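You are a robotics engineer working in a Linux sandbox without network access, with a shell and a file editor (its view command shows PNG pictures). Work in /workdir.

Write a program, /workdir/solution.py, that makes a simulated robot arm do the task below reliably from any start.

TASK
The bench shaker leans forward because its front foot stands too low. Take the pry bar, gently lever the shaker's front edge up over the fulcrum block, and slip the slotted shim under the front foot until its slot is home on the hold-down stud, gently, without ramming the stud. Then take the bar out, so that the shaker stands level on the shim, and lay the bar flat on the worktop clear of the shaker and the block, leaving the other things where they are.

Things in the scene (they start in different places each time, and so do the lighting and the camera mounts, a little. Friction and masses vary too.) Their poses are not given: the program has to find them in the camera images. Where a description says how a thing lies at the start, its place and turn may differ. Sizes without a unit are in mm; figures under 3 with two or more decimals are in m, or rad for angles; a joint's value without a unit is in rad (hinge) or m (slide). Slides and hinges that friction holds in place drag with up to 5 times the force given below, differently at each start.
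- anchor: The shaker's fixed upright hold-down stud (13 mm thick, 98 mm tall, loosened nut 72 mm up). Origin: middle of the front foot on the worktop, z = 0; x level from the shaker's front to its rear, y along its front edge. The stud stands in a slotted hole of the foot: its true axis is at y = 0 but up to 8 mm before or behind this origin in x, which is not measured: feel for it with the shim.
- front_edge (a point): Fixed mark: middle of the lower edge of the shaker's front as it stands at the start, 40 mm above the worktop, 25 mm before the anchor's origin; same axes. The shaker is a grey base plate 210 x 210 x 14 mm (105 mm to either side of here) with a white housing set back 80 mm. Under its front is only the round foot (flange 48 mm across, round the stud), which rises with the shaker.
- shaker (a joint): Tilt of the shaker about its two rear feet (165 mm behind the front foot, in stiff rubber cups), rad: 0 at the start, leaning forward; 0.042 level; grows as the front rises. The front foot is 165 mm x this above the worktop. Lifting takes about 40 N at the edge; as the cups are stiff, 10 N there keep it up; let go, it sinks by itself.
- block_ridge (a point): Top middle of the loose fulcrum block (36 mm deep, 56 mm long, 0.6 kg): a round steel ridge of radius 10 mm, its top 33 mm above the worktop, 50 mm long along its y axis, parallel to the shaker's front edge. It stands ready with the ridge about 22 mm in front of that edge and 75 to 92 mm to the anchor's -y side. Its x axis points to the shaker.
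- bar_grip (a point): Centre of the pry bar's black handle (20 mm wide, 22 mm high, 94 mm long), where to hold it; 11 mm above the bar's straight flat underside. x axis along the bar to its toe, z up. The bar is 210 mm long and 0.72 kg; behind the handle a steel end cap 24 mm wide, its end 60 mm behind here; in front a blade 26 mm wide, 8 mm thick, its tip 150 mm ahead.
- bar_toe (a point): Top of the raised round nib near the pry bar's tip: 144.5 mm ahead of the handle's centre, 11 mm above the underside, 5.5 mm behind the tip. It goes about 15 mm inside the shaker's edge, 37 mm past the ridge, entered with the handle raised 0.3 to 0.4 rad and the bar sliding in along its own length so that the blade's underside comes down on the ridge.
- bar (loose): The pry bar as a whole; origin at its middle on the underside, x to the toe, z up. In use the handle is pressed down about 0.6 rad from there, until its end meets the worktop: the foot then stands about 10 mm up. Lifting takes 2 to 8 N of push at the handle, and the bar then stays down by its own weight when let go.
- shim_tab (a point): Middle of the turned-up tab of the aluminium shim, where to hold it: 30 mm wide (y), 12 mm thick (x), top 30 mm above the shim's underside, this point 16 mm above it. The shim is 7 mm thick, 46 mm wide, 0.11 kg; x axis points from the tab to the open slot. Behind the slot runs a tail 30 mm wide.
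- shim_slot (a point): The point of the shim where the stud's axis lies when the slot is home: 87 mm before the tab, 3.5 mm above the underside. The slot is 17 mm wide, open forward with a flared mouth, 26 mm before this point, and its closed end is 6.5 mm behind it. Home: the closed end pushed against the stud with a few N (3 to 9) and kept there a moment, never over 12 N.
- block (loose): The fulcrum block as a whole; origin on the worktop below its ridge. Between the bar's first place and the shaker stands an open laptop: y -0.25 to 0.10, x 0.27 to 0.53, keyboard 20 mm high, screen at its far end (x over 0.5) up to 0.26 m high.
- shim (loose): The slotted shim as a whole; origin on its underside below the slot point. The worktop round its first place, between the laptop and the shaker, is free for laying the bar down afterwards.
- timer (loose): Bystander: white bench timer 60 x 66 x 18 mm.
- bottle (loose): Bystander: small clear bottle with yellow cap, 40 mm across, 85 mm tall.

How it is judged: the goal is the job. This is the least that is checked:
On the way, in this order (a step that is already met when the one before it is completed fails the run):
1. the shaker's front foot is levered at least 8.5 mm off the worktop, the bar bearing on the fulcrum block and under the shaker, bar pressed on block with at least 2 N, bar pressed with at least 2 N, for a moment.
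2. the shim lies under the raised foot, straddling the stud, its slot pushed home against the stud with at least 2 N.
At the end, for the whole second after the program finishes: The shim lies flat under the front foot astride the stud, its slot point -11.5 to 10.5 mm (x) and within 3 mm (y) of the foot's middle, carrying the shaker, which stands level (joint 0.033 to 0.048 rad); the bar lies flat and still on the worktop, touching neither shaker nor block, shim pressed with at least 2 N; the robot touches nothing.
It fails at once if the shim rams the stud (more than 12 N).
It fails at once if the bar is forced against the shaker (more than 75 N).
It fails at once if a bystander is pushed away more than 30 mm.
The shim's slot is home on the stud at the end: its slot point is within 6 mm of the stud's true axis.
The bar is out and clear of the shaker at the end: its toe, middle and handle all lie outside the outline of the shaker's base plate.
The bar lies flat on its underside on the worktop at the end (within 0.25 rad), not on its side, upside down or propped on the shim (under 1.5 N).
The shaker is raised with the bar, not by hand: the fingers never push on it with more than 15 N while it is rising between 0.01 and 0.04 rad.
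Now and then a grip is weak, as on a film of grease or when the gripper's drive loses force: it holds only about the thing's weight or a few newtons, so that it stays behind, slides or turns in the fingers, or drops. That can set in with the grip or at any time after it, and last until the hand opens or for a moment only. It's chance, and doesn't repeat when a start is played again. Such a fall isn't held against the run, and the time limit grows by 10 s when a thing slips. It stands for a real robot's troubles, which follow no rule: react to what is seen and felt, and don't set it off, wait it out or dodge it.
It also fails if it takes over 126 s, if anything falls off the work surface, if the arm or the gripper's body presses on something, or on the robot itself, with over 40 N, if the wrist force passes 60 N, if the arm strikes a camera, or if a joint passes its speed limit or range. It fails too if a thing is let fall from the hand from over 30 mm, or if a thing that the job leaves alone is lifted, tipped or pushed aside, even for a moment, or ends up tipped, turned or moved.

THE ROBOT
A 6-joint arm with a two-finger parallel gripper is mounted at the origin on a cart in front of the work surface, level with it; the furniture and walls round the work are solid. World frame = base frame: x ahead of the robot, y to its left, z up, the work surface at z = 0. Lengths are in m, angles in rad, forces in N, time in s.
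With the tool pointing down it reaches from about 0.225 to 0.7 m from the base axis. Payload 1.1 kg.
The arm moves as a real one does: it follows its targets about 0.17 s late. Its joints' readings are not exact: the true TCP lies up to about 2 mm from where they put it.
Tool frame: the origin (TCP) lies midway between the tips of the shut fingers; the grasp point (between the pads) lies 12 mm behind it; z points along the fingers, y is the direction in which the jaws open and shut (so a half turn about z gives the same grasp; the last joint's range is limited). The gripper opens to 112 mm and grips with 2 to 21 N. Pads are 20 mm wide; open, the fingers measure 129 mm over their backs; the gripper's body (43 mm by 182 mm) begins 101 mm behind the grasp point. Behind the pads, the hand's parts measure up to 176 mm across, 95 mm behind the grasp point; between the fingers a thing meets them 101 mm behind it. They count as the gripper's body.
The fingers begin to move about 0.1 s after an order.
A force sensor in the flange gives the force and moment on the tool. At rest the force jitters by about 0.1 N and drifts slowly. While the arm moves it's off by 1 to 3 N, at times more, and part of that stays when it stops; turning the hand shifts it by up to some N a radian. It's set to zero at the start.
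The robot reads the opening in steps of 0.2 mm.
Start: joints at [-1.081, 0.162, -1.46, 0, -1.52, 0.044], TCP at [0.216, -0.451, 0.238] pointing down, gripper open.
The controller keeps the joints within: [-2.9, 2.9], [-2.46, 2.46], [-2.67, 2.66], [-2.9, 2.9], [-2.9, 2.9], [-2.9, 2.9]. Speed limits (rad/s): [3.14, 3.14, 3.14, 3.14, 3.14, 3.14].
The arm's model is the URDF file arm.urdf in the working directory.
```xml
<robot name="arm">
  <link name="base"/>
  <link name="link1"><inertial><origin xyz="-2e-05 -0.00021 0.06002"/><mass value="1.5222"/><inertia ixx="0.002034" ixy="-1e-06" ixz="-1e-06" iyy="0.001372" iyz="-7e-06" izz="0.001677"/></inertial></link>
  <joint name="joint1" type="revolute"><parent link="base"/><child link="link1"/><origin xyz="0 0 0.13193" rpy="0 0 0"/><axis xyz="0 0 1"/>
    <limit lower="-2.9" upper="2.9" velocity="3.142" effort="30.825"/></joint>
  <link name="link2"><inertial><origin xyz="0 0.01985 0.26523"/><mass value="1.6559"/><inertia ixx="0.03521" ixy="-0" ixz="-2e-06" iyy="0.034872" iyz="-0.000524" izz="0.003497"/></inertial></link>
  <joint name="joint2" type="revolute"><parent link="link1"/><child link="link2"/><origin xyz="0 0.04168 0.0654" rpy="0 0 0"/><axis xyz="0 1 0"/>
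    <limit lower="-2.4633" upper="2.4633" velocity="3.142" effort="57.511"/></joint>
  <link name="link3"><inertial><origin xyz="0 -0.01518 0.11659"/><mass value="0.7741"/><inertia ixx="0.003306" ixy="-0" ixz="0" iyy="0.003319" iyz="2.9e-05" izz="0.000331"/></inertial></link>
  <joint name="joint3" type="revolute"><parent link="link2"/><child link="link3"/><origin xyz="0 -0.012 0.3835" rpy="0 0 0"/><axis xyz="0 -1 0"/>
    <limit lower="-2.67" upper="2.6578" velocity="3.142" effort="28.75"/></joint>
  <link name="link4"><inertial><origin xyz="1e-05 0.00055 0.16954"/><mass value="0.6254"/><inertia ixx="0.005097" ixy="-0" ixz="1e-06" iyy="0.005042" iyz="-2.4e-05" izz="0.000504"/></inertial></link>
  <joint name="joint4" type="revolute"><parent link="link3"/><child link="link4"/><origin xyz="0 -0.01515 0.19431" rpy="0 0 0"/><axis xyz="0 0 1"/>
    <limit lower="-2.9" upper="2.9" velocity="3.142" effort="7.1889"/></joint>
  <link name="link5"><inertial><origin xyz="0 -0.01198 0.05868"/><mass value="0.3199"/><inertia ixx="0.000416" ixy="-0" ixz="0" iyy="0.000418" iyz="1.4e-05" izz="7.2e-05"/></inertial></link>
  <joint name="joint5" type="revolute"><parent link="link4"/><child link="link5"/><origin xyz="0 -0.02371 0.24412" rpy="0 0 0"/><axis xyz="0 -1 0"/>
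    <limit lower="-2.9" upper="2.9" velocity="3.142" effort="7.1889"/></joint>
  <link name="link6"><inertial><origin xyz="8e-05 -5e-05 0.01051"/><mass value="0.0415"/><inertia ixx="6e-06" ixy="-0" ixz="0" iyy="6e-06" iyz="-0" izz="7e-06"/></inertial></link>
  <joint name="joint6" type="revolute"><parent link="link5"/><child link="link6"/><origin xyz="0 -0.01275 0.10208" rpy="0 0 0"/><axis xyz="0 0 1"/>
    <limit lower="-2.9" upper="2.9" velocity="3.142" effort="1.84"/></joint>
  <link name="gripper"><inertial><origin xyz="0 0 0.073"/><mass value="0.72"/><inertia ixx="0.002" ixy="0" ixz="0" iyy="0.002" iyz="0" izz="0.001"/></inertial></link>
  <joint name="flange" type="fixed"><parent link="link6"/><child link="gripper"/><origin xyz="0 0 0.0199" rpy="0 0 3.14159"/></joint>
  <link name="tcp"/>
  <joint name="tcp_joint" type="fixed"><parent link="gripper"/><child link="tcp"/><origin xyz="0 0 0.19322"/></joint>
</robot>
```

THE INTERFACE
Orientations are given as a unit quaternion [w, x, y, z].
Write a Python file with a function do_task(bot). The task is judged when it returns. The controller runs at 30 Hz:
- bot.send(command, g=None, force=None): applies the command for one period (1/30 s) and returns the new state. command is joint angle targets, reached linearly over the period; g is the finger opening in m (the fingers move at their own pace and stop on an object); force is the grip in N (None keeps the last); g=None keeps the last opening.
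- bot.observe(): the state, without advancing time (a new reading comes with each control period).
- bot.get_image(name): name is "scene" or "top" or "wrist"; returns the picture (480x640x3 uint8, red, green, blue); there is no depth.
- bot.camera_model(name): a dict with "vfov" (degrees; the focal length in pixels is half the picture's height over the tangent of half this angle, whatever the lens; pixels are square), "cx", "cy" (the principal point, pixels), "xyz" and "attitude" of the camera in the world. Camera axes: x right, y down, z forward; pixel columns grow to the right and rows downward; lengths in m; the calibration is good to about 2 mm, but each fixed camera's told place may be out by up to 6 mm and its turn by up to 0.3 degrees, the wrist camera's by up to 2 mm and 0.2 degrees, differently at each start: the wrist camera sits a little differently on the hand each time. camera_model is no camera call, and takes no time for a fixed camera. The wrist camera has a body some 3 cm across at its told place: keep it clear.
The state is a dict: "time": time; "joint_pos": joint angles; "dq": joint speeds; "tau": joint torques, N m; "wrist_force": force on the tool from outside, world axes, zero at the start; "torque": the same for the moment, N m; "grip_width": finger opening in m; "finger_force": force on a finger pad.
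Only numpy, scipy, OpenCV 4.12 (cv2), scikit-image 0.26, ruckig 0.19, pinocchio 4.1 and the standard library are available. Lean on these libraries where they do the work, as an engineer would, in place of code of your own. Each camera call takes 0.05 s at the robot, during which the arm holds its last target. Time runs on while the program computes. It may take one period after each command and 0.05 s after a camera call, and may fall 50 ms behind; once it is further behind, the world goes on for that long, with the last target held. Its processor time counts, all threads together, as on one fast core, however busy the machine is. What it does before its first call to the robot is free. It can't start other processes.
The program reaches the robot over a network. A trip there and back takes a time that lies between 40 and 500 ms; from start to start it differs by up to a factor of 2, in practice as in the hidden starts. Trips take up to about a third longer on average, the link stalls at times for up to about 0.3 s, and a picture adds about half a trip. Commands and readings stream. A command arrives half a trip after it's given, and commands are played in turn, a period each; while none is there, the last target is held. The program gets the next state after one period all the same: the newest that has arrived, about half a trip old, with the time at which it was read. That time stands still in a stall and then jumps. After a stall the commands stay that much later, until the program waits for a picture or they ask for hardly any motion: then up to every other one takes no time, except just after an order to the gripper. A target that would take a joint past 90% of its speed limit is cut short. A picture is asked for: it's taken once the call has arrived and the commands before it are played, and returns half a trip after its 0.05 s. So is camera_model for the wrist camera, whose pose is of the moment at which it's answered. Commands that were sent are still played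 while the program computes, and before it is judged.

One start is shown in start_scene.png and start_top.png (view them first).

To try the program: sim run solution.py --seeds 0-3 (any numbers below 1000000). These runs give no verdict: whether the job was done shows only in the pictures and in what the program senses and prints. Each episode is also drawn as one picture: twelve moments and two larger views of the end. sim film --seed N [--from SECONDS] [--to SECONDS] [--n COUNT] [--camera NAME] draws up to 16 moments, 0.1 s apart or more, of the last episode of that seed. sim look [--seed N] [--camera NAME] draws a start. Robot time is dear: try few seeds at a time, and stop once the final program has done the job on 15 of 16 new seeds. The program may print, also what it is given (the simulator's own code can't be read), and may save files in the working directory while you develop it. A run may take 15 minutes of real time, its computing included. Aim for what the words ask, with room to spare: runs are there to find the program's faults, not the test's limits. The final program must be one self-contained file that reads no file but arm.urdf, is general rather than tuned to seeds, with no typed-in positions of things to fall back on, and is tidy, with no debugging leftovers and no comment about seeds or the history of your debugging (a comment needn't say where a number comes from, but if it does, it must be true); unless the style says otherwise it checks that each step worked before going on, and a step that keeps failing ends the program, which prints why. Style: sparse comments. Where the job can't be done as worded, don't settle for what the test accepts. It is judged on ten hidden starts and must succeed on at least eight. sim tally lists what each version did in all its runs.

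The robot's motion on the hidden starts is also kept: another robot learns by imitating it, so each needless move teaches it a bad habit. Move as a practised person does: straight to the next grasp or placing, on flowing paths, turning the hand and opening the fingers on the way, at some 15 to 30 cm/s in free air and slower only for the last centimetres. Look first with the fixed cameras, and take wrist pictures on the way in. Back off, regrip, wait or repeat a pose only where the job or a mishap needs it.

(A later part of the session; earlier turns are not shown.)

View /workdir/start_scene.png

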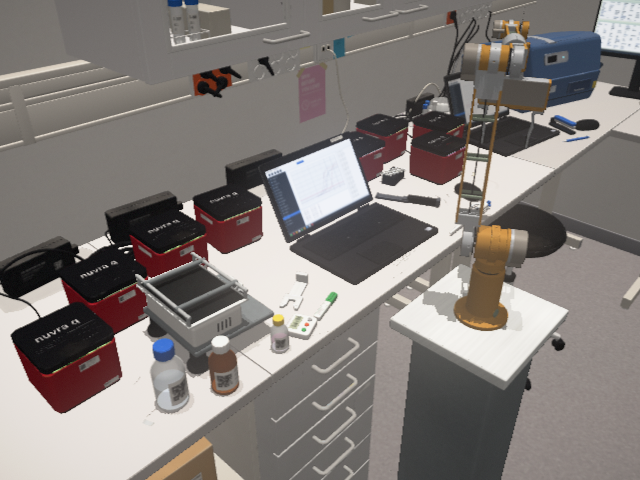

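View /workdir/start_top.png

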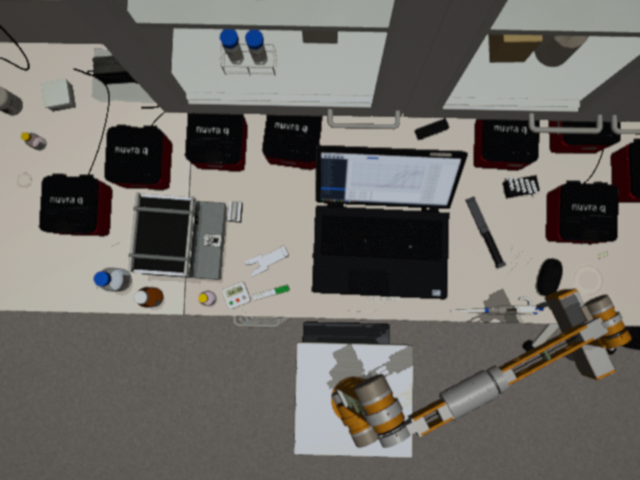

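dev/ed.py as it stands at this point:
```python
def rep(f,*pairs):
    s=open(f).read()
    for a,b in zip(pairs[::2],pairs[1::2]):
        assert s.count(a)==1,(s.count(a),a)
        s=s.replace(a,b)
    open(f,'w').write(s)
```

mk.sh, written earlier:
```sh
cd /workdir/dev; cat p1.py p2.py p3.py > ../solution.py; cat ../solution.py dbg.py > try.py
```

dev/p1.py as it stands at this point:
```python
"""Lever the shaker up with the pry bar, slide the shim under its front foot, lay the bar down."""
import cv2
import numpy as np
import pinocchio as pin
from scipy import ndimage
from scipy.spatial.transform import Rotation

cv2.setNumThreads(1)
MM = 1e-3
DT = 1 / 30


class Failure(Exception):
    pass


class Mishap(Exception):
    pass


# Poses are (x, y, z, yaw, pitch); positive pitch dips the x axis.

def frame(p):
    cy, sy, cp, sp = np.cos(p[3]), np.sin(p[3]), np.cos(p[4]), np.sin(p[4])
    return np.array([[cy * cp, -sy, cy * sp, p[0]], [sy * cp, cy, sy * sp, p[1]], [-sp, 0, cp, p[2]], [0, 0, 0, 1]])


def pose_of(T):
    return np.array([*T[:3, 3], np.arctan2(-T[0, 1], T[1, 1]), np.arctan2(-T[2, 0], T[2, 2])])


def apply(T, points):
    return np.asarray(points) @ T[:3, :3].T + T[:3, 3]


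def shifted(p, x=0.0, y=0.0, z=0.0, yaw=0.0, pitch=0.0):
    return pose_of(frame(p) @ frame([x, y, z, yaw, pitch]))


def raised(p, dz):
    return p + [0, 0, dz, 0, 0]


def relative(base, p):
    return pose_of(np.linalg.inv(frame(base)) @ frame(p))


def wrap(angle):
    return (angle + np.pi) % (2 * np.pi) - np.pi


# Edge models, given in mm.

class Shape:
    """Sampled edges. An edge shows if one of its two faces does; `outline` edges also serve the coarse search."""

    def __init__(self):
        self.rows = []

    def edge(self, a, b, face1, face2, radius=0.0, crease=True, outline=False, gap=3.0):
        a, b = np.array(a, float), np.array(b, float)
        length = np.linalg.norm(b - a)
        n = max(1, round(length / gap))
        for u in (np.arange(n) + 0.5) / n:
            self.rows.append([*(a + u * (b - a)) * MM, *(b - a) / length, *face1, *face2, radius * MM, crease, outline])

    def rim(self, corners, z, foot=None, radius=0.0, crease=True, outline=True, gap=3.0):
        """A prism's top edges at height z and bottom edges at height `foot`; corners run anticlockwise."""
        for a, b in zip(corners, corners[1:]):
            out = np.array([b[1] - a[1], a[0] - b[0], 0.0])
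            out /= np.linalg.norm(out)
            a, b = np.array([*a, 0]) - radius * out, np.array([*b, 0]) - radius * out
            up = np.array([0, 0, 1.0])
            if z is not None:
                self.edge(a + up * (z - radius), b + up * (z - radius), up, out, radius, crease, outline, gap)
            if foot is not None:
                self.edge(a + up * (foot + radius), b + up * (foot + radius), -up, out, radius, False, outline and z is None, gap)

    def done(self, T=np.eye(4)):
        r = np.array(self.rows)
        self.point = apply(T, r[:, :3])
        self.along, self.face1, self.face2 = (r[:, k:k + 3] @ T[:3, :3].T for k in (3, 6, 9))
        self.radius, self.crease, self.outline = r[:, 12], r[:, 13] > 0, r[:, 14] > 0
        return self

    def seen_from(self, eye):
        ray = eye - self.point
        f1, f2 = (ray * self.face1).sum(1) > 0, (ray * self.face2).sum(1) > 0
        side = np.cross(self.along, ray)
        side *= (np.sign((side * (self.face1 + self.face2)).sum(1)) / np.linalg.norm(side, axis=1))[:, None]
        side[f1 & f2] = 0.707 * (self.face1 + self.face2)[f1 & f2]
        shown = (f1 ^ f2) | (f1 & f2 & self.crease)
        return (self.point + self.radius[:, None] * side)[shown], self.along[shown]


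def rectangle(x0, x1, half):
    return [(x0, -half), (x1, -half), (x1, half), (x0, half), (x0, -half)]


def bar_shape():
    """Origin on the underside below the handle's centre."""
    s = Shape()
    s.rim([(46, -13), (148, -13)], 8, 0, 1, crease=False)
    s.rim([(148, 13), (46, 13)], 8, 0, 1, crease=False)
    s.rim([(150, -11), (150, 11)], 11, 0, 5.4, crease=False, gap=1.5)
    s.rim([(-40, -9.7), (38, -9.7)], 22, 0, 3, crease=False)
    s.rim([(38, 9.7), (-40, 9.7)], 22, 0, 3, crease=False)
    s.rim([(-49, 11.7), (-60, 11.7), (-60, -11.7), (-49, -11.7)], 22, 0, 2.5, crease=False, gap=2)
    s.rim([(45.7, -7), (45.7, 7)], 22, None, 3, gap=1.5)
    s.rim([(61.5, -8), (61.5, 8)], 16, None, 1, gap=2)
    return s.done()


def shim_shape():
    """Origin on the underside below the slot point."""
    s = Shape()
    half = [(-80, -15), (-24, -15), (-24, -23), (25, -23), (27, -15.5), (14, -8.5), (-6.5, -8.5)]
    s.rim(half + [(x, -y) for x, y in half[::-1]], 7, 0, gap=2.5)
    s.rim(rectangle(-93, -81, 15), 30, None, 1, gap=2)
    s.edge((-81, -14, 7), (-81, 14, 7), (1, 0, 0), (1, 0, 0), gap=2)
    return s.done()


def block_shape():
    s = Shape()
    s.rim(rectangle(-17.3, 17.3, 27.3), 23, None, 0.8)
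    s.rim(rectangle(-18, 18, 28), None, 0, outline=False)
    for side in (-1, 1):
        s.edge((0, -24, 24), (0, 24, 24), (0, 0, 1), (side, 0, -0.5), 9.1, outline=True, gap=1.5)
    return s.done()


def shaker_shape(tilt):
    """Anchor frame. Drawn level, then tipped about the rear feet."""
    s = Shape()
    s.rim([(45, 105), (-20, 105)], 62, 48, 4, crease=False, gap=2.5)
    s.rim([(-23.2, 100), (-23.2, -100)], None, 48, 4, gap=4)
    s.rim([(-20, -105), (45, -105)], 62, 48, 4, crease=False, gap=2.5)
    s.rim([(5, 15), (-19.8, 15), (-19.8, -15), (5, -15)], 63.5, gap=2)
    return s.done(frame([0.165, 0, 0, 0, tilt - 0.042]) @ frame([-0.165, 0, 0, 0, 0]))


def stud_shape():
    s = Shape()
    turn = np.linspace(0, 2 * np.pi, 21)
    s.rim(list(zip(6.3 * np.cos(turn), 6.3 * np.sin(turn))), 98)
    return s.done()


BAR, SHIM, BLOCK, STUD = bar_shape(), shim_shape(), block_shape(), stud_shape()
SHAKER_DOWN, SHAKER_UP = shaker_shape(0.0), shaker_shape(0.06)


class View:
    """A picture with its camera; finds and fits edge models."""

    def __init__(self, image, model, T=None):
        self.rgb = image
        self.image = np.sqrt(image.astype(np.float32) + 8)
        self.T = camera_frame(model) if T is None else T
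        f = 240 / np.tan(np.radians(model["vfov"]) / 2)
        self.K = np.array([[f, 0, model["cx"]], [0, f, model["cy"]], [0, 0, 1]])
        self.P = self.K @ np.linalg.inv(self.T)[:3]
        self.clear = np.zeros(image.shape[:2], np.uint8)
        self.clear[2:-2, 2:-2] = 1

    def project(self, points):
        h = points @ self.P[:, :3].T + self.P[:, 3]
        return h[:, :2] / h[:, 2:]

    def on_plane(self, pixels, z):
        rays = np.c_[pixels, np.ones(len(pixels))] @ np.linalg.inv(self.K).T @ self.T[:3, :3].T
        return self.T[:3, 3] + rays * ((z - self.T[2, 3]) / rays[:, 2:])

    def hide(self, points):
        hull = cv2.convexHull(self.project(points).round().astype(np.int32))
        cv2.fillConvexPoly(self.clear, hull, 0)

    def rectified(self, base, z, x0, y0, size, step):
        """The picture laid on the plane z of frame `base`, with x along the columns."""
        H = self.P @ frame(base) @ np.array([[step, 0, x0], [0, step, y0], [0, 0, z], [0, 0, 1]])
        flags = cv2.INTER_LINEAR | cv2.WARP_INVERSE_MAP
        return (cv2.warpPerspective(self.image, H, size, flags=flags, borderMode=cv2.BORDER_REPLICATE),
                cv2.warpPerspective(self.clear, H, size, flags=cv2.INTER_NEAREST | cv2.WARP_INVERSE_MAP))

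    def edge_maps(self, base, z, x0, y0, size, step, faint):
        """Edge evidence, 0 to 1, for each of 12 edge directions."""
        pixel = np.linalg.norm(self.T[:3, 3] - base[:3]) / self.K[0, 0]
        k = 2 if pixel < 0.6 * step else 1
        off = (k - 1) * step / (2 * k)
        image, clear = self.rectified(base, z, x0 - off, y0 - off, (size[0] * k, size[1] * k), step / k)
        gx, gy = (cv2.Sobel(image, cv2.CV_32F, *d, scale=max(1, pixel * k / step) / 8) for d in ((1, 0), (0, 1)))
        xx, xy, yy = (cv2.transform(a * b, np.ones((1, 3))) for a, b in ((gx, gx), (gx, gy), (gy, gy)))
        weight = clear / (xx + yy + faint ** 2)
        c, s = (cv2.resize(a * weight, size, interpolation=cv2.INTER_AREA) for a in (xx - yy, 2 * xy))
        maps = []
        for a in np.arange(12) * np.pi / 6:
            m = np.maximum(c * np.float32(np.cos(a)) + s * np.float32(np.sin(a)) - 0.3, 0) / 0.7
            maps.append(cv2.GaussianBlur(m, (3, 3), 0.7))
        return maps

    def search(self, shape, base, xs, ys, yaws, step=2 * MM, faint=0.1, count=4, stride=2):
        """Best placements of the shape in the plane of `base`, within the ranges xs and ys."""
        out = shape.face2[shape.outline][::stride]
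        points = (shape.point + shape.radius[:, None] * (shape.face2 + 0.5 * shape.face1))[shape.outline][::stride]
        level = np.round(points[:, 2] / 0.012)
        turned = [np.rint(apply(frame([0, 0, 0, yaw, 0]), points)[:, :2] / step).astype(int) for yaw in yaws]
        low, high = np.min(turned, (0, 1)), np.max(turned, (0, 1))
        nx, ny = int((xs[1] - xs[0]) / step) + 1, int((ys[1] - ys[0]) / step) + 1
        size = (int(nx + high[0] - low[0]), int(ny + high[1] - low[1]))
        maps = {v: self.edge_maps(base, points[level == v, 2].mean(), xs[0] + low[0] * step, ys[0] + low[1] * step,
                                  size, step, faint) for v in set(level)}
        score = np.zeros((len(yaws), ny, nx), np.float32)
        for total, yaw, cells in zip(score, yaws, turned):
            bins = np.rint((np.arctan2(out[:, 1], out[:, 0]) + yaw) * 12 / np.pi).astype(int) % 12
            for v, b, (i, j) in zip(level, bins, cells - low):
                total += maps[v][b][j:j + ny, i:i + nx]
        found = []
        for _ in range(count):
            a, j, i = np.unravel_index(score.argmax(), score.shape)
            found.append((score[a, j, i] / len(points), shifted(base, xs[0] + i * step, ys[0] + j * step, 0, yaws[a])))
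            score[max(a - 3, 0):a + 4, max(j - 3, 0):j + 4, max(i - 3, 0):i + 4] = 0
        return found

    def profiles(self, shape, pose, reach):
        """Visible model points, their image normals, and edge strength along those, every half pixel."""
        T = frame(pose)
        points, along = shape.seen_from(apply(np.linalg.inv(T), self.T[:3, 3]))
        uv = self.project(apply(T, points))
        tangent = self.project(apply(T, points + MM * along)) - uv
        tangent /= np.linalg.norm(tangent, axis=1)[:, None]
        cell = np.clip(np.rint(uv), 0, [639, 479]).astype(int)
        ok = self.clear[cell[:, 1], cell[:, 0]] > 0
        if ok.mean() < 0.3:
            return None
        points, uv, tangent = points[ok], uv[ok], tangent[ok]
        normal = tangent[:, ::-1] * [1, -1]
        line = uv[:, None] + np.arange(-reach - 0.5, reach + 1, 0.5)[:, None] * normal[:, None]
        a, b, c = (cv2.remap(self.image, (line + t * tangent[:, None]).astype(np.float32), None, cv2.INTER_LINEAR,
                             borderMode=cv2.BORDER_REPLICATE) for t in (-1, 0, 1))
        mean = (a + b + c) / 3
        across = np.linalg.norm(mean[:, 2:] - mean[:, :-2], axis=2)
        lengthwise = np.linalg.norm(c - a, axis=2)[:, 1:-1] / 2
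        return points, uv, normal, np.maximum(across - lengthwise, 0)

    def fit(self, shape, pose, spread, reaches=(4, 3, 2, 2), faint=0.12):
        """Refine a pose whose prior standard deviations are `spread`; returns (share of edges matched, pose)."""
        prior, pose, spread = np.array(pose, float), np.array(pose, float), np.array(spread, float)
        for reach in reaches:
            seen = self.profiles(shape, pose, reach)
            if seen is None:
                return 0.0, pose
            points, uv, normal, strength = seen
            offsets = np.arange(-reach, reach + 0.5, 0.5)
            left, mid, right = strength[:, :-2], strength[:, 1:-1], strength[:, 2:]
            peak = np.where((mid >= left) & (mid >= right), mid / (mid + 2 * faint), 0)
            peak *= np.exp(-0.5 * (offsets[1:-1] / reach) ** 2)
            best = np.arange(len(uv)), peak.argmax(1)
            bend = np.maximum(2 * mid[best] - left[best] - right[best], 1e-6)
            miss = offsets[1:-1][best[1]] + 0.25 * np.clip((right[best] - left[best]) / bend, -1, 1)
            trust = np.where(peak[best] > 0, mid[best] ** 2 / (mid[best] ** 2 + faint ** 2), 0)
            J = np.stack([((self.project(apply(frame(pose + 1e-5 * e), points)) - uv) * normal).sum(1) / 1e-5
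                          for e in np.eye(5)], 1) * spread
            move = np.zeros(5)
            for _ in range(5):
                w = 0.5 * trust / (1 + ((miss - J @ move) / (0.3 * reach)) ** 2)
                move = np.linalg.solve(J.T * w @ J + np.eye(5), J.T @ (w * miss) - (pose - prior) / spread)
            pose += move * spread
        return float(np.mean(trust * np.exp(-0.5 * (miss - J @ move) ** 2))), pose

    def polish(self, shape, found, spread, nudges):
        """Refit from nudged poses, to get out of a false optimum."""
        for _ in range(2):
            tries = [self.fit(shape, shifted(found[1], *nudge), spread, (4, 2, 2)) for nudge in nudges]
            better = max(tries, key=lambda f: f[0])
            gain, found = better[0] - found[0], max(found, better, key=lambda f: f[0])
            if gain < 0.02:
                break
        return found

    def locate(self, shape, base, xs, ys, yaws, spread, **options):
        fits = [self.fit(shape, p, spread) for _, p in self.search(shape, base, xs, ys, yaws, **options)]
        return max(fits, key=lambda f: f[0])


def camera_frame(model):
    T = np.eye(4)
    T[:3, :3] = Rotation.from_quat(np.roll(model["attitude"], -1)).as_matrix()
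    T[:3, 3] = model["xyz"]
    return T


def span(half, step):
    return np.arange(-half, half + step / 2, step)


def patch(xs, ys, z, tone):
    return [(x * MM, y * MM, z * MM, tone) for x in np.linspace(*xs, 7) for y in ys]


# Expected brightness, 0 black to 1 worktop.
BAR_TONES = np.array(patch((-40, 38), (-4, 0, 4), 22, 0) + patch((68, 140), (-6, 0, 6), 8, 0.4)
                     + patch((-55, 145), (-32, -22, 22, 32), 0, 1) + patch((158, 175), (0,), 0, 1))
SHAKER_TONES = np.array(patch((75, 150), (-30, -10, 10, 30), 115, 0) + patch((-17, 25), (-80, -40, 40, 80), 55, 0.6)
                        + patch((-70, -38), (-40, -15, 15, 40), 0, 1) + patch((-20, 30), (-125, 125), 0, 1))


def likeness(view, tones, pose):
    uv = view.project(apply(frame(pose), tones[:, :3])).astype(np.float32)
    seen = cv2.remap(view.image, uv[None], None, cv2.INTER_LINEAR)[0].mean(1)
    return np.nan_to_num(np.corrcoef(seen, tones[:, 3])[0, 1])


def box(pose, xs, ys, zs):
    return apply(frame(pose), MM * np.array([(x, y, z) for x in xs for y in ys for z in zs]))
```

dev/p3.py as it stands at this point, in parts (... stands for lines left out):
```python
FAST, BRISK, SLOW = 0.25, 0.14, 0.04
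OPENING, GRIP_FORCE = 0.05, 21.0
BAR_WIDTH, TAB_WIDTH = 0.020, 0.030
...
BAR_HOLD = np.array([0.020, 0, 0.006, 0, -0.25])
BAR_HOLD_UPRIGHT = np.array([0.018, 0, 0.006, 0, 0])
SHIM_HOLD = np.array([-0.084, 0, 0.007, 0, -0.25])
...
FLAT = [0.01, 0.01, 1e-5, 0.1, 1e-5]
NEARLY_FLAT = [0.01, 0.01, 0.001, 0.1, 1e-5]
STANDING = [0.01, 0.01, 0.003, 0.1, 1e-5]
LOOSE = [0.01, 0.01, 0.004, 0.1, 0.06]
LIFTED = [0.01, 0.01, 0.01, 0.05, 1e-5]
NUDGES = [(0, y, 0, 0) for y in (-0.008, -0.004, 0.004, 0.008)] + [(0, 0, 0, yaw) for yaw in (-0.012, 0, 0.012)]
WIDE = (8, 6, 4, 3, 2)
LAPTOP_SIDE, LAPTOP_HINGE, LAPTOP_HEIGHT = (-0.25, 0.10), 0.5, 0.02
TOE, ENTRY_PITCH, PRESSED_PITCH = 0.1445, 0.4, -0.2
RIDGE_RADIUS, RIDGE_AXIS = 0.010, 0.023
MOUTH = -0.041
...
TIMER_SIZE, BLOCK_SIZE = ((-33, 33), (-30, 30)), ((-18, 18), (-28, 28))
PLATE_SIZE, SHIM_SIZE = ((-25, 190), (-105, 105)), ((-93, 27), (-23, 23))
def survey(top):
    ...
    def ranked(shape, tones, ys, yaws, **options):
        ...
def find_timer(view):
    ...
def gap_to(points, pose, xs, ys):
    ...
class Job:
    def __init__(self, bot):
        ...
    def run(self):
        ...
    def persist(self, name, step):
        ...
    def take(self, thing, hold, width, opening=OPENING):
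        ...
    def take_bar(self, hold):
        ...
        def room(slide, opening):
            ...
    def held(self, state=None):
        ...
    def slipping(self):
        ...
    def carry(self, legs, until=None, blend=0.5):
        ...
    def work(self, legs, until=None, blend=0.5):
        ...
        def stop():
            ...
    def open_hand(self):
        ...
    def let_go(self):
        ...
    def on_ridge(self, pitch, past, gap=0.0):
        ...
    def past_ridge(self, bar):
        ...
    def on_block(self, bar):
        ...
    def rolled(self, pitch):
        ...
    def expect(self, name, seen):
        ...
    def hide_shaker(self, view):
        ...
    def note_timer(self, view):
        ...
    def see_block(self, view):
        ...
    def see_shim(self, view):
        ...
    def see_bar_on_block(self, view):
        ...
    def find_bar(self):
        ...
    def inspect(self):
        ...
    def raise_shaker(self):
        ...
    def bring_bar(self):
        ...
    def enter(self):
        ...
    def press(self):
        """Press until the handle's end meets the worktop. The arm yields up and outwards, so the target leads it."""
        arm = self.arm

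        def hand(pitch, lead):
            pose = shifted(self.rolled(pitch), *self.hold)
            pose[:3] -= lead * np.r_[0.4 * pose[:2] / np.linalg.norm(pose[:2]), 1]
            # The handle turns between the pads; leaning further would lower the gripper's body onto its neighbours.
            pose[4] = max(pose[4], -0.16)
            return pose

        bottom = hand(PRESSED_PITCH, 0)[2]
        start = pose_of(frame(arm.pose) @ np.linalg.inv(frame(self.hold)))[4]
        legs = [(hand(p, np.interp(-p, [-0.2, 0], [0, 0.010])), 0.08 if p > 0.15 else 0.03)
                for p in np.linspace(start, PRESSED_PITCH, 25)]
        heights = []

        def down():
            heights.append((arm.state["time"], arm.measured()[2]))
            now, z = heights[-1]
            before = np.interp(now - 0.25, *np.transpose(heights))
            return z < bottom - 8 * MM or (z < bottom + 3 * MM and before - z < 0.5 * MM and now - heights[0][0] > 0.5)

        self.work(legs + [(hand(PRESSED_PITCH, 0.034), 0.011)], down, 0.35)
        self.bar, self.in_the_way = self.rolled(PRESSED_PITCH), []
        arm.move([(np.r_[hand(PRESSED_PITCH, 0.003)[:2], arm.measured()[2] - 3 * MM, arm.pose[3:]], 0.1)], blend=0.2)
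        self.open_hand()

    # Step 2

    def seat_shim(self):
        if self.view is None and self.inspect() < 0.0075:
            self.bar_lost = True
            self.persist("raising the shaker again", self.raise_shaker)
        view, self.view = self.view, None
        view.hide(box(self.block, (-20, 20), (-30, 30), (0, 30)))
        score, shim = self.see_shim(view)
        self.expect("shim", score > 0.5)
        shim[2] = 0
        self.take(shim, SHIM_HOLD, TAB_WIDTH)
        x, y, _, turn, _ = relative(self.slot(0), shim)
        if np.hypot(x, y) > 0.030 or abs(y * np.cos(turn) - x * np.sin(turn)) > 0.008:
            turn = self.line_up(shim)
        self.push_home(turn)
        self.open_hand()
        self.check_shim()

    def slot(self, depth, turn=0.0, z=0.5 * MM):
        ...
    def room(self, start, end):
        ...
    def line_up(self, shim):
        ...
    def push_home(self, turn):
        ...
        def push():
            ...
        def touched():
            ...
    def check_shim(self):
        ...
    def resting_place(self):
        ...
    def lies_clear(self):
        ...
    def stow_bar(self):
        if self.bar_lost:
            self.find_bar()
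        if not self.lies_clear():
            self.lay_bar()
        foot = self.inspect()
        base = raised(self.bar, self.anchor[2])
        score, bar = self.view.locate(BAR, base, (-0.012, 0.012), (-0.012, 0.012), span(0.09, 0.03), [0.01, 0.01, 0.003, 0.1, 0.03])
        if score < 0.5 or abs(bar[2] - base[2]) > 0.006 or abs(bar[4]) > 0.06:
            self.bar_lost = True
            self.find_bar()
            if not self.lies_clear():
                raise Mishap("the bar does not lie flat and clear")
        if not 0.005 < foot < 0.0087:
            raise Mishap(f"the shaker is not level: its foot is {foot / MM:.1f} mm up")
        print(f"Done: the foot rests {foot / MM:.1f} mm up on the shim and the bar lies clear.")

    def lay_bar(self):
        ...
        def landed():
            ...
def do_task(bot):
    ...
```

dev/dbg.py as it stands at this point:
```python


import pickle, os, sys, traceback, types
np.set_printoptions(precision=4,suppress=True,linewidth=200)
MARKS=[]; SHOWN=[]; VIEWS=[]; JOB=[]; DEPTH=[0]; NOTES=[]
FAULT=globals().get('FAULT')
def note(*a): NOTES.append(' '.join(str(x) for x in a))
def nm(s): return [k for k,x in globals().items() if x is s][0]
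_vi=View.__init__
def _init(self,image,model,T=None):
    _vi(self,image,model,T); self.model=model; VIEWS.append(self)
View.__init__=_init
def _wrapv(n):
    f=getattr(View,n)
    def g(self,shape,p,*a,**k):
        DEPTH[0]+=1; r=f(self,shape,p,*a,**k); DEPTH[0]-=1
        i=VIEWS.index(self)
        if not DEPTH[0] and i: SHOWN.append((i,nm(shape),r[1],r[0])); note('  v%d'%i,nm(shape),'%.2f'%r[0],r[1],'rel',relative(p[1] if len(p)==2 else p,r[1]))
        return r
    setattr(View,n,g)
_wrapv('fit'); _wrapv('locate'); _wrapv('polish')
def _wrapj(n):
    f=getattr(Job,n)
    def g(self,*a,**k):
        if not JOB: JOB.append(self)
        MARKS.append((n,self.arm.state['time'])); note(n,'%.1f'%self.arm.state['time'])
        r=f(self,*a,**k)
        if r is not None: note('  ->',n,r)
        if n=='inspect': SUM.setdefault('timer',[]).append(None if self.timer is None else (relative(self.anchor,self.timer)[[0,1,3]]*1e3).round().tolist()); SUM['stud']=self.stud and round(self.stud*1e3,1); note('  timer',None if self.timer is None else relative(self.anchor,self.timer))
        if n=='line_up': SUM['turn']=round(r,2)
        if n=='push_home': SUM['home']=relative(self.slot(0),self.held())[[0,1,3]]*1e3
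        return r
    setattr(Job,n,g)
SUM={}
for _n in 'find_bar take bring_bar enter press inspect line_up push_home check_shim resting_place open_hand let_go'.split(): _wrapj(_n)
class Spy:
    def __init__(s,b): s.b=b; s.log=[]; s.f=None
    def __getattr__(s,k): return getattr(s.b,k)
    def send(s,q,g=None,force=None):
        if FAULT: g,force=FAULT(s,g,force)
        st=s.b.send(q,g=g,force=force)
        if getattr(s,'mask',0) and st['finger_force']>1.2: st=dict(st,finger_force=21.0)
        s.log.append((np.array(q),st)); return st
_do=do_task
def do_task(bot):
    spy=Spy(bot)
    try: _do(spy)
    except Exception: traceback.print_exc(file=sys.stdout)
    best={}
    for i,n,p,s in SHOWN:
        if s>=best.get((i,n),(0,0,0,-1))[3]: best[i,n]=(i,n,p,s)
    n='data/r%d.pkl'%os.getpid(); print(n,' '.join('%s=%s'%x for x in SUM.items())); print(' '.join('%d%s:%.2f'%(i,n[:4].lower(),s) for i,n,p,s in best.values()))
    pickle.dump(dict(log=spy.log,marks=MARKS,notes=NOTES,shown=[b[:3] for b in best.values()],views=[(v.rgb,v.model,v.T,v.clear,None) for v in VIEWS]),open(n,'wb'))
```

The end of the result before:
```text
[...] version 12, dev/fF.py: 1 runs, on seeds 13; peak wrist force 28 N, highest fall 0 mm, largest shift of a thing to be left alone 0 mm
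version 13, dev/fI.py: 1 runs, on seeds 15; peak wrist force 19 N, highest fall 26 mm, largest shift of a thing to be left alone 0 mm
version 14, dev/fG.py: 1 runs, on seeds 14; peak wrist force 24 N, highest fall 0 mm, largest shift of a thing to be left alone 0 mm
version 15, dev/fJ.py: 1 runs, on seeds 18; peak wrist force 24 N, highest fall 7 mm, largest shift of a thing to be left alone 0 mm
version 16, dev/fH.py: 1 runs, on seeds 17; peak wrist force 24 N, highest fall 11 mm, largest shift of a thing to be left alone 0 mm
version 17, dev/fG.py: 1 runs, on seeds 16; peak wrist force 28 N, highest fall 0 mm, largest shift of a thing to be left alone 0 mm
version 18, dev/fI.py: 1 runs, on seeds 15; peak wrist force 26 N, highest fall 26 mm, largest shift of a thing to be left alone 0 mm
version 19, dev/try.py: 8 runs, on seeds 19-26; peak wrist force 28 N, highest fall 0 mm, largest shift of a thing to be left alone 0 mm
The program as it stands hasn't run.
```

```bash
cd /workdir/dev; sed -n 1,335p p3.py
```

```text


FAST, BRISK, SLOW = 0.25, 0.14, 0.04
OPENING, GRIP_FORCE = 0.05, 21.0
BAR_WIDTH, TAB_WIDTH = 0.020, 0.030
# Hand poses in the thing's frame. Leaning back brings the far end into the wrist camera's view.
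BAR_HOLD = np.array([0.020, 0, 0.006, 0, -0.25])
BAR_HOLD_UPRIGHT = np.array([0.018, 0, 0.006, 0, 0])
SHIM_HOLD = np.array([-0.084, 0, 0.007, 0, -0.25])
# Prior spreads for View.fit.
FLAT = [0.01, 0.01, 1e-5, 0.1, 1e-5]
NEARLY_FLAT = [0.01, 0.01, 0.001, 0.1, 1e-5]
STANDING = [0.01, 0.01, 0.003, 0.1, 1e-5]
LOOSE = [0.01, 0.01, 0.004, 0.1, 0.06]
LIFTED = [0.01, 0.01, 0.01, 0.05, 1e-5]
NUDGES = [(0, y, 0, 0) for y in (-0.008, -0.004, 0.004, 0.008)] + [(0, 0, 0, yaw) for yaw in (-0.012, 0, 0.012)]
WIDE = (8, 6, 4, 3, 2)

LAPTOP_SIDE, LAPTOP_HINGE, LAPTOP_HEIGHT = (-0.25, 0.10), 0.5, 0.02
TOE, ENTRY_PITCH, PRESSED_PITCH = 0.1445, 0.4, -0.2
RIDGE_RADIUS, RIDGE_AXIS = 0.010, 0.023
MOUTH = -0.041
# Footprints in mm, as x and y ranges.
TIMER_SIZE, BLOCK_SIZE = ((-33, 33), (-30, 30)), ((-18, 18), (-28, 28))
PLATE_SIZE, SHIM_SIZE = ((-25, 190), (-105, 105)), ((-93, 27), (-23, 23))


def survey(top):
    """Rough poses of the bar and the shaker's anchor in the top picture."""
    world = np.zeros(5)

    def ranked(shape, tones, ys, yaws, **options):
        fits = [top.fit(shape, p, FLAT, (2, 2), 0.4)
                for _, p in top.search(shape, world, (0.22, 0.65), ys, yaws, count=12, **options)]
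        return sorted(((s + likeness(top, tones, p), p) for s, p in fits), key=lambda f: -f[0])

    bar_score, bar = ranked(BAR, BAR_TONES, (-0.65, 0.65), span(np.pi, 0.07), step=0.004, faint=0.4, stride=3)[0]
    shakers = ranked(SHAKER_DOWN, SHAKER_TONES, (LAPTOP_SIDE[1], 0.65), np.pi / 2 + span(0.6, 0.04), step=0.003, faint=0.3)
    shaker_score, anchor = max(shakers[:3], key=lambda f: f[0] + 0.5 * top.search(
        BLOCK, f[1], (-0.048, -0.044), (-0.094, -0.072), [0], faint=0.3, count=1)[0][0])
    if bar_score < 1.2 or shaker_score < 1.2:
        raise Failure("the top camera does not show the " + ("bar" if bar_score < 1.2 else "shaker"))
    return bar, anchor


def find_timer(view):
    """The timer's pose from its green and orange buttons, 19 mm apart, or None."""
    hue, saturation, value = cv2.split(cv2.cvtColor(view.rgb, cv2.COLOR_RGB2HSV))
    pixel = view.T[2, 3] / view.K[0, 0]
    spots = []
    for low, high in ((45, 85), (0, 16)):
        mask = (hue >= low) & (hue <= high) & (saturation > 80) & (value > 35)
        _, _, stats, centres = cv2.connectedComponentsWithStats(mask.astype(np.uint8))
        size = np.sqrt(stats[:, cv2.CC_STAT_AREA]) * pixel
        spots.append(view.on_plane(centres[(size > 5 * MM) & (size < 16 * MM)], 0.019))
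    pairs = [(abs(np.linalg.norm(o - g) - 0.019), g, o) for g in spots[0] for o in spots[1]]
    error, green, orange = min(pairs, key=lambda p: p[0], default=(1, None, None))
    if error > 3 * MM:
        return None
    return shifted([*orange[:2], 0, np.arctan2(*(orange - green)[1::-1]), 0], y=0.0145)


def gap_to(points, pose, xs, ys):
    """Level distance from points to a rectangle (mm) in the frame `pose`; negative inside."""
    p = apply(np.linalg.inv(frame(pose)), points)[..., :2] / MM
    d = np.maximum([xs[0], ys[0]] - p, p - [xs[1], ys[1]])
    return MM * (np.linalg.norm(np.maximum(d, 0), axis=-1) + np.minimum(d.max(-1), 0))


class Job:
    def __init__(self, bot):
        self.top = View(bot.get_image("top"), bot.camera_model("top"))
        self.arm = Arm(bot)
        self.bar, self.anchor = survey(self.top)
        self.top_anchor = self.anchor
        self.timer = find_timer(self.top)
        self.block = self.stud = self.view = None
        self.hold = self.width = None
        self.bar_lost = False
        self.in_the_way = []
        self.vain_looks = 0

    def run(self):
        self.persist("raising the shaker", self.raise_shaker)
        self.persist("seating the shim", self.seat_shim)
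        self.persist("laying the bar down", self.stow_bar)

    def persist(self, name, step):
        for _ in range(4):
            try:
                return step()
            except Mishap as mishap:
                print(f"{self.arm.state['time']:.1f} s, {name}: {mishap}")
                self.let_go()
        raise Failure(f"{name} keeps failing")

    # Holding things

    def take(self, thing, hold, width, opening=OPENING):
        grasp = shifted(thing, *hold)
        self.arm.move([(raised(grasp, 0.035), 0.18), (grasp, 0.07)], g=opening)
        gripped = self.arm.grip(width, GRIP_FORCE)
        hand = self.arm.measured()
        self.hold = relative(thing, hand)
        if not gripped or hand[2] > grasp[2] + 5 * MM:
            self.bar_lost |= width == BAR_WIDTH
            raise Mishap("the grasp missed")
        self.width = width

    def take_bar(self, hold):
        """Grip at the balance point, or beside it if the bar has fallen next to something."""
        def room(slide, opening):
            half = opening / 2 / MM + 11
            fingers = box(shifted(self.bar, hold[0] + slide), (-16, -2, 12), (-half, 11 - half, half - 11, half), (0,))
            return min([0.006] + [gap_to(fingers, *thing).min() for thing in self.in_the_way])

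        choices = [(slide, opening) for opening in (OPENING, 0.032) for slide in np.arange(-0.036, 0.017, 0.004)]
        slide, opening = max(choices, key=lambda c: room(*c) - 0.05 * abs(c[0]) + 0.02 * c[1])
        self.take(self.bar, hold + [slide, 0, 0, 0, 0], BAR_WIDTH, opening)

    def held(self, state=None):
        return pose_of(frame(self.arm.measured(state)) @ np.linalg.inv(frame(self.hold)))

    def slipping(self):
        return self.arm.state["grip_width"] < self.width - 4 * MM or self.arm.mean("finger_force", 4) < 0.4 * GRIP_FORCE

    def carry(self, legs, until=None, blend=0.5):
        """Move the held thing through (pose, speed) legs."""
        return self.work([(shifted(p, *self.hold), speed) for p, speed in legs], until, blend)

    def work(self, legs, until=None, blend=0.5):
        """Move the hand while watching the grip."""
        slipped = False

        def stop():
            nonlocal slipped
            slipped = self.slipping()
            return slipped or (until is not None and until())

        stopped = self.arm.move(legs, stop, blend)
        if slipped:
            raise Mishap("the grip gave way")
        return stopped

    def open_hand(self):
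        self.arm.hold(0.15, g=OPENING)
        self.hold = self.width = None

    def let_go(self):
        """After a mishap: set down whatever is still held, and free the hand."""
        arm = self.arm
        if self.width == BAR_WIDTH:
            self.bar_lost = True
            arm.hold(0.3)
            last = next(s for s in reversed(arm.log) if s["grip_width"] > BAR_WIDTH - 4 * MM)
            self.bar = self.held(last)
            if last is arm.state and not self.on_block(self.bar):
                ends = apply(frame(self.bar), [(-0.06, 0, 0), (0.15, 0, 0)])[:, 1]
                over_laptop = ends.max() > LAPTOP_SIDE[0] - 0.02 and ends.min() < LAPTOP_SIDE[1] + 0.04
                self.bar[[2, 4]] = LAPTOP_HEIGHT * over_laptop + MM, 0
                arm.move([(shifted(self.bar, *self.hold), 0.08)])
                arm.hold(0.4)
        if self.hold is not None:
            if arm.measured()[2] > arm.pose[2] + 5 * MM:
                arm.move([(arm.measured(), BRISK)], blend=0.2)
            self.open_hand()
            arm.move([(raised(arm.pose, max(0.07 - arm.pose[2], 0.0)), BRISK)])
        self.view = None

    # The bar on the block

    def on_ridge(self, pitch, past, gap=0.0):
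        """The bar's pose with its toe `past` the line where the blade meets the ridge."""
        return shifted(shifted(self.block, z=RIDGE_AXIS, pitch=pitch), past - TOE, 0, RIDGE_RADIUS + gap)

    def past_ridge(self, bar):
        return TOE - apply(np.linalg.inv(frame(bar)), raised(self.block, RIDGE_AXIS)[:3])[0]

    def on_block(self, bar):
        if self.block is None:
            return False
        x, y, z = apply(np.linalg.inv(frame(bar)), raised(self.block, RIDGE_AXIS)[:3])
        return 0.05 < x < 0.155 and abs(y) < 0.03 and -0.025 < z < 0 and abs(wrap(bar[3] - self.block[3])) < 0.4

    def rolled(self, pitch):
        """The working pose at this pitch: the blade rolls on the ridge without sliding."""
        reach = np.clip(-relative(self.anchor, self.block)[0] - 0.0065, 0.038, 0.046)
        return self.on_ridge(pitch, reach - RIDGE_RADIUS * (pitch - PRESSED_PITCH))

    # Looking

    def expect(self, name, seen):
        self.vain_looks = 0 if seen else self.vain_looks + 1
        if self.vain_looks:
            raise Mishap(f"the {name} is not in sight")

    def hide_shaker(self, view):
        view.hide(box(self.anchor, (-27, 190), (-107, 107), (40, 66)))

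    def note_timer(self, view):
        timer = find_timer(view)
        if timer is not None:
            self.timer = timer

    def see_block(self, view):
        score, block = view.locate(BLOCK, self.anchor, (-0.06, -0.038), (-0.102, -0.066), span(0.12, 0.03), NEARLY_FLAT)
        if score > 0.45:
            self.block = np.r_[block[:2], self.anchor[2], block[3:]]
        return score > 0.45

    def see_shim(self, view):
        view.hide(box(self.bar, (-62, 150), (-16, 16), (0, 24)))
        return view.locate(SHIM, self.anchor, (-0.2, 0.03), (-0.05, 0.16), span(1.2, 0.04), NEARLY_FLAT, faint=0.08, count=10)

    def see_bar_on_block(self, view):
        fits = []
        for pitch in (PRESSED_PITCH, -0.05, 0.1):
            base = self.on_ridge(pitch, 0.036)
            fits.append(view.locate(BAR, base, (-0.036, 0.024), (-0.016, 0.016), span(0.15, 0.03), LOOSE, count=2))
        return max(fits, key=lambda f: f[0])

    def find_bar(self):
        """Look down on the bar's last known place and find it, also after a fall."""
        arm, guess = self.arm, np.r_[self.bar[:2], 0, self.bar[3], 0]
        height = 0.12 + 0.025 * self.vain_looks if self.bar_lost else 0.09
        arm.move([(shifted(guess, 0.01, 0, height, 0, -0.25), FAST)], g=OPENING)
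        view = arm.look(0.005 if self.bar_lost else 0.02)
        if not self.bar_lost:
            score, bar = view.locate(BAR, guess, (-0.03, 0.03), (-0.03, 0.03), span(0.09, 0.03), STANDING)
            if score > 0.5 and self.block is None:
                # Part of the top camera's error at the bar carries over to the shaker.
                self.anchor = self.top_anchor + np.r_[0.5 * (bar - guess)[:2], 0, 0, 0]
        else:
            fits = []
            if self.block is not None:
                self.hide_shaker(view)
                self.see_block(view)
                fits.append(self.see_bar_on_block(view))
            reach = 1 + self.vain_looks / 2
            for z in (0, LAPTOP_HEIGHT / 2, LAPTOP_HEIGHT):
                fits.append(view.locate(BAR, raised(guess, z), (-0.08 * reach, 0.08 * reach), (-0.08 * reach, 0.08 * reach),
                                        span(0.7 * reach, 0.035), LOOSE))
            bar = max(fits, key=lambda f: f[0])[1]
            for _ in range(3):
                score, bar = view.fit(BAR, bar, LOOSE)
        fallen, self.bar_lost = self.bar_lost, True
        self.expect("bar", score > 0.5)
        if not self.on_block(bar) and abs(bar[2]) < 5 * MM and abs(bar[4]) < 0.04:
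            bar[[2, 4]] = 0
        self.bar, self.bar_lost, self.in_the_way = bar, False, []
        if fallen and bar[1] > 0 and not self.on_block(bar):
            self.note_timer(view)
            score, shim = self.see_shim(view)
            things = [(self.timer, *TIMER_SIZE), (self.block, *BLOCK_SIZE), (shim if score > 0.6 else None, (-93, -81), (-15, 15))]
            self.in_the_way = [thing for thing in things if thing[0] is not None]

    def inspect(self):
        """Look over the shaker's front; returns the height of its foot."""
        arm = self.arm
        aside = (0.02, 0.06, -0.01, 0.04)[self.vain_looks % 4]
        legs = [(shifted(self.anchor, -0.118, aside, 0.115, 0, -0.28), FAST)]
        if arm.pose[2] < 0.06:
            legs.insert(0, (np.r_[arm.pose[:2], 0.075, arm.pose[3:]], BRISK))
        arm.move(legs, g=OPENING)
        view = self.view = arm.look(0.003)
        fits = [view.locate(SHAKER_UP, raised(self.anchor, dz), (-0.008, 0.008), (-0.012, 0.012), span(0.03, 0.015), LIFTED, count=2)
                for dz in (-0.001, -0.009)]
        score, shaker = view.polish(SHAKER_UP, max(fits, key=lambda f: f[0]), LIFTED, NUDGES)
        if score < 0.7:
            self.expect("shaker", False)
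        foot = 0.010 + 0.9 * (shaker[2] - self.anchor[2])
        if foot > 0.0075:
            self.anchor = np.r_[shaker[:2], self.anchor[2], shaker[3:]]
            score, stud = view.locate(STUD, self.anchor, (-0.011, 0.011), (0, 0), [0], [0.01, 0.001, 0.0005, 1e-5, 1e-5],
                                      step=MM, stride=1)
            self.stud = relative(self.anchor, stud)[0] if score > 0.7 else None
        self.note_timer(view)
        self.hide_shaker(view)
        return foot

    # Step 1

    def raise_shaker(self):
        self.find_bar()
        engaged = self.on_block(self.bar) and self.past_ridge(self.bar) > 0.024
        self.take_bar(BAR_HOLD_UPRIGHT if engaged else BAR_HOLD)
        if not engaged:
            self.bring_bar()
            self.enter()
        elif relative(self.rolled(self.bar[4]), self.bar)[0] < -3 * MM:
            self.carry([(self.rolled(p), 0.06) for p in np.linspace(self.bar[4], 0.25, 8)], blend=0.35)
        self.press()
        foot = self.inspect()
        if foot < 0.008:
            self.bar_lost = True
            raise Mishap(f"the foot is only {foot / MM:.1f} mm up")
        print(f"The foot is {foot / MM:.1f} mm up.")

    def bring_bar(self):
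        """Carry the bar low over the keyboard, short of the screen, and sight the block past its blade."""
        sight = shifted(self.anchor, -0.17 - self.hold[0], -0.038, 0.078, 0, -0.41 - self.hold[4])
        clear = np.r_[self.bar[:2], max(self.bar[2] + 0.03, 0.05), self.bar[3], 0]
        if self.on_block(self.bar):
            legs = [(shifted(self.bar, -0.02, 0, 0.01), SLOW), (shifted(clear, -0.02, 0, 0.02), BRISK)]
        else:
            if clear[1] < LAPTOP_SIDE[0]:
                clear[0] = min(clear[0], LAPTOP_HINGE - 0.125)
            legs = [(raised(self.bar, 0.012), 0.06), (clear, BRISK)]
        middle = np.array([LAPTOP_HINGE - 0.105, np.mean(LAPTOP_SIDE), 0.055, sight[3] - 0.5, 0])
        if clear[1] < middle[1] - 0.05:
            legs.append((middle, FAST))
        self.carry(legs + [(sight, FAST)])

        view = self.arm.look(0.005)
        self.bar = self.held()
        fits = [view.fit(BAR, shifted(self.bar, z=dz, pitch=turn), [0.005, 0.003, 0.003, 0.02, 0.05], WIDE)
                for dz, turn in ((0, 0), (-0.006, 0), (0, 0.15), (0, -0.15))]
        score, bar = max(fits, key=lambda f: f[0] - 0.03 * (f is not fits[0]))
        if score < 0.6 or self.slipping():
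            raise Mishap("the bar has moved in the fingers")
        self.hold = relative(bar, self.arm.measured())
        self.note_timer(view)
        view.hide(box(bar, (-60, 153), (-14, 14), (0, 11)))
        found = view.locate(SHAKER_DOWN, np.r_[self.anchor[:2], 0, self.anchor[3:]], (-0.028, 0.028), (-0.024, 0.024),
                            span(0.075, 0.015), STANDING, count=6, stride=1)
        score, anchor = view.polish(SHAKER_DOWN, found, STANDING, NUDGES)
        self.expect("shaker", score > 0.7)
        self.anchor = anchor
        if not self.see_block(view):
            raise Mishap("the block is not in sight")

    def enter(self):
        self.carry([(self.on_ridge(0.3, -0.010, 0.022), BRISK), (self.on_ridge(ENTRY_PITCH, 0, 0.004), 0.07),
                    (self.on_ridge(ENTRY_PITCH, 0.013), SLOW), (self.rolled(ENTRY_PITCH), SLOW)], blend=0.35)
```

```bash
cd /workdir/dev; python3 - <<'E'
from ed import rep
rep('p1.py',
'''    def polish(self, shape, found, spread, nudges):
        """Refit from nudged poses, to get out of a false optimum."""
        for _ in range(2):
            tries = [self.fit(shape, shifted(found[1], *nudge), spread, (4, 2, 2)) for nudge in nudges]
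            better = max(tries, key=lambda f: f[0])
            gain, found = better[0] - found[0], max(found, better, key=lambda f: f[0])
            if gain < 0.02:
                break
        return found

    def locate(self, shape, base, xs, ys, yaws, spread, **options):
        fits = [self.fit(shape, p, spread) for _, p in self.search(shape, base, xs, ys, yaws, **options)]
        return max(fits, key=lambda f: f[0])
''','''    def locate(self, shape, base, xs, ys, yaws, spread, reaches=(4, 3, 2, 2), **options):
        return best_of(self.fit(shape, p, spread, reaches) for _, p in self.search(shape, base, xs, ys, yaws, **options))


def best_of(fits):
    return max(fits, key=lambda f: f[0])
''','''    s.rim([(45.7, -7), (45.7, 7)]''','''    s.rim([(46.2, -7), (46.2, 7)]''')
rep('p3.py',
'''NUDGES = [(0, y, 0, 0) for y in (-0.008, -0.004, 0.004, 0.008)] + [(0, 0, 0, yaw) for yaw in (-0.012, 0, 0.012)]
WIDE = (8, 6, 4, 3, 2)
''','',
'''def find_timer(view):''','''def find_shaker(view, shape, guesses, spread):
    """Its rounded edges lie close together, so the best fit is tried again from nudged poses."""
    reaches = (7, 4, 2, 2)
    found = best_of(view.locate(shape, guess, (-0.028, 0.028), (-0.024, 0.024), span(0.09, 0.015), spread, reaches,
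                                count=6, stride=1) for guess in guesses)
    nudges = [(0, 0, 0, yaw) for yaw in (-0.015, 0, 0.015)]
    nudges += [nudge for d in (-0.006, -0.003, 0.003, 0.006) for nudge in ((d, 0), (0, d))]
    for _ in range(2):
        found = best_of([found] + [view.fit(shape, shifted(found[1], *nudge), spread, reaches) for nudge in nudges])
    return found


def find_timer(view):''',
'''        fits = [view.locate(SHAKER_UP, raised(self.anchor, dz), (-0.008, 0.008), (-0.012, 0.012), span(0.03, 0.015), LIFTED, count=2)
                for dz in (-0.001, -0.009)]
        score, shaker = view.polish(SHAKER_UP, max(fits, key=lambda f: f[0]), LIFTED, NUDGES)
        if score < 0.7:
            self.expect("shaker", False)
''','''        score, shaker = find_shaker(view, SHAKER_UP, [raised(self.anchor, dz) for dz in (-0.001, -0.009)], LIFTED)
        self.expect("shaker", score > 0.65)
''',
'''        if foot > 0.0075:
            self.anchor''','''        if foot > 0.005:
            self.anchor''',
'''        found = view.locate(SHAKER_DOWN, np.r_[self.anchor[:2], 0, self.anchor[3:]], (-0.028, 0.028), (-0.024, 0.024),
                            span(0.075, 0.015), STANDING, count=6, stride=1)
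        score, anchor = view.polish(SHAKER_DOWN, found, STANDING, NUDGES)
''','''        score, anchor = find_shaker(view, SHAKER_DOWN, [np.r_[self.anchor[:2], 0, self.anchor[3:]]], STANDING)
''',
'''[0.005, 0.003, 0.003, 0.02, 0.05], WIDE)''','''[0.005, 0.003, 0.003, 0.02, 0.05], (8, 6, 4, 3, 2))''',
'0.03 * (f is not fits[0])','0.12 * (f is not fits[0])',
'''        self.press()
        foot = self.inspect()
        if foot < 0.008:
            self.bar_lost = True
            raise Mishap(f"the foot is only {foot / MM:.1f} mm up")
        print(f"The foot is {foot / MM:.1f} mm up.")
''','''        landed = self.press()
        self.lift = self.inspect()
        # The camera's height is good to about 2 mm; a handle felt to land on the worktop is the surer sign.
        if self.lift < (0.007 if landed else 0.009):
            self.bar_lost = True
            raise Mishap(f"the foot is only {self.lift / MM:.1f} mm up")
        print(f"The foot is {self.lift / MM:.1f} mm up.")
''',
'self.block = self.stud = self.view = None','self.block = self.stud = self.view = self.lift = None',
'''        self.work(legs + [(hand(PRESSED_PITCH, 0.034), 0.011)], down, 0.35)
''','''        stopped = self.work(legs + [(hand(PRESSED_PITCH, 0.034), 0.011)], down, 0.35)
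        landed = stopped and arm.measured()[2] > bottom - 8 * MM
''',
'''blend=0.2)
        self.open_hand()

    # Step 2''','''blend=0.2)
        self.open_hand()
        return landed

    # Step 2''',
'self.inspect() < 0.0075:','self.inspect() < self.lift - 0.002:',
'if not 0.005 < foot < 0.0087:','if not 0.001 < self.lift - foot < 0.0055:',
'''span(0.15, 0.03), LOOSE, count=2))
        return max(fits, key=lambda f: f[0])''','''span(0.15, 0.03), LOOSE, count=2))
        return best_of(fits)''',
'bar = max(fits, key=lambda f: f[0])[1]','bar = best_of(fits)[1]',
)
rep('dbg.py',"_wrapv('fit'); _wrapv('locate'); _wrapv('polish')","""_wrapv('fit'); _wrapv('locate')
_fs=find_shaker
def find_shaker(view,shape,guesses,spread):
    DEPTH[0]+=1; r=_fs(view,shape,guesses,spread); DEPTH[0]-=1; i=VIEWS.index(view)
    SHOWN.append((i,nm(shape),r[1],r[0])); note('  v%d'%i,nm(shape),'%.2f'%r[0],r[1],'rel',relative(guesses[0],r[1])); return r""")
E
sh mk.sh; grep -n "vain_looks" p3.py
```

```text
91:        self.vain_looks = 0
203:        self.vain_looks = 0 if seen else self.vain_looks + 1
204:        if self.vain_looks:
235:        height = 0.12 + 0.025 * self.vain_looks if self.bar_lost else 0.09
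249:            reach = 1 + self.vain_looks / 2
270:        aside = (0.02, 0.06, -0.01, 0.04)[self.vain_looks % 4]
```

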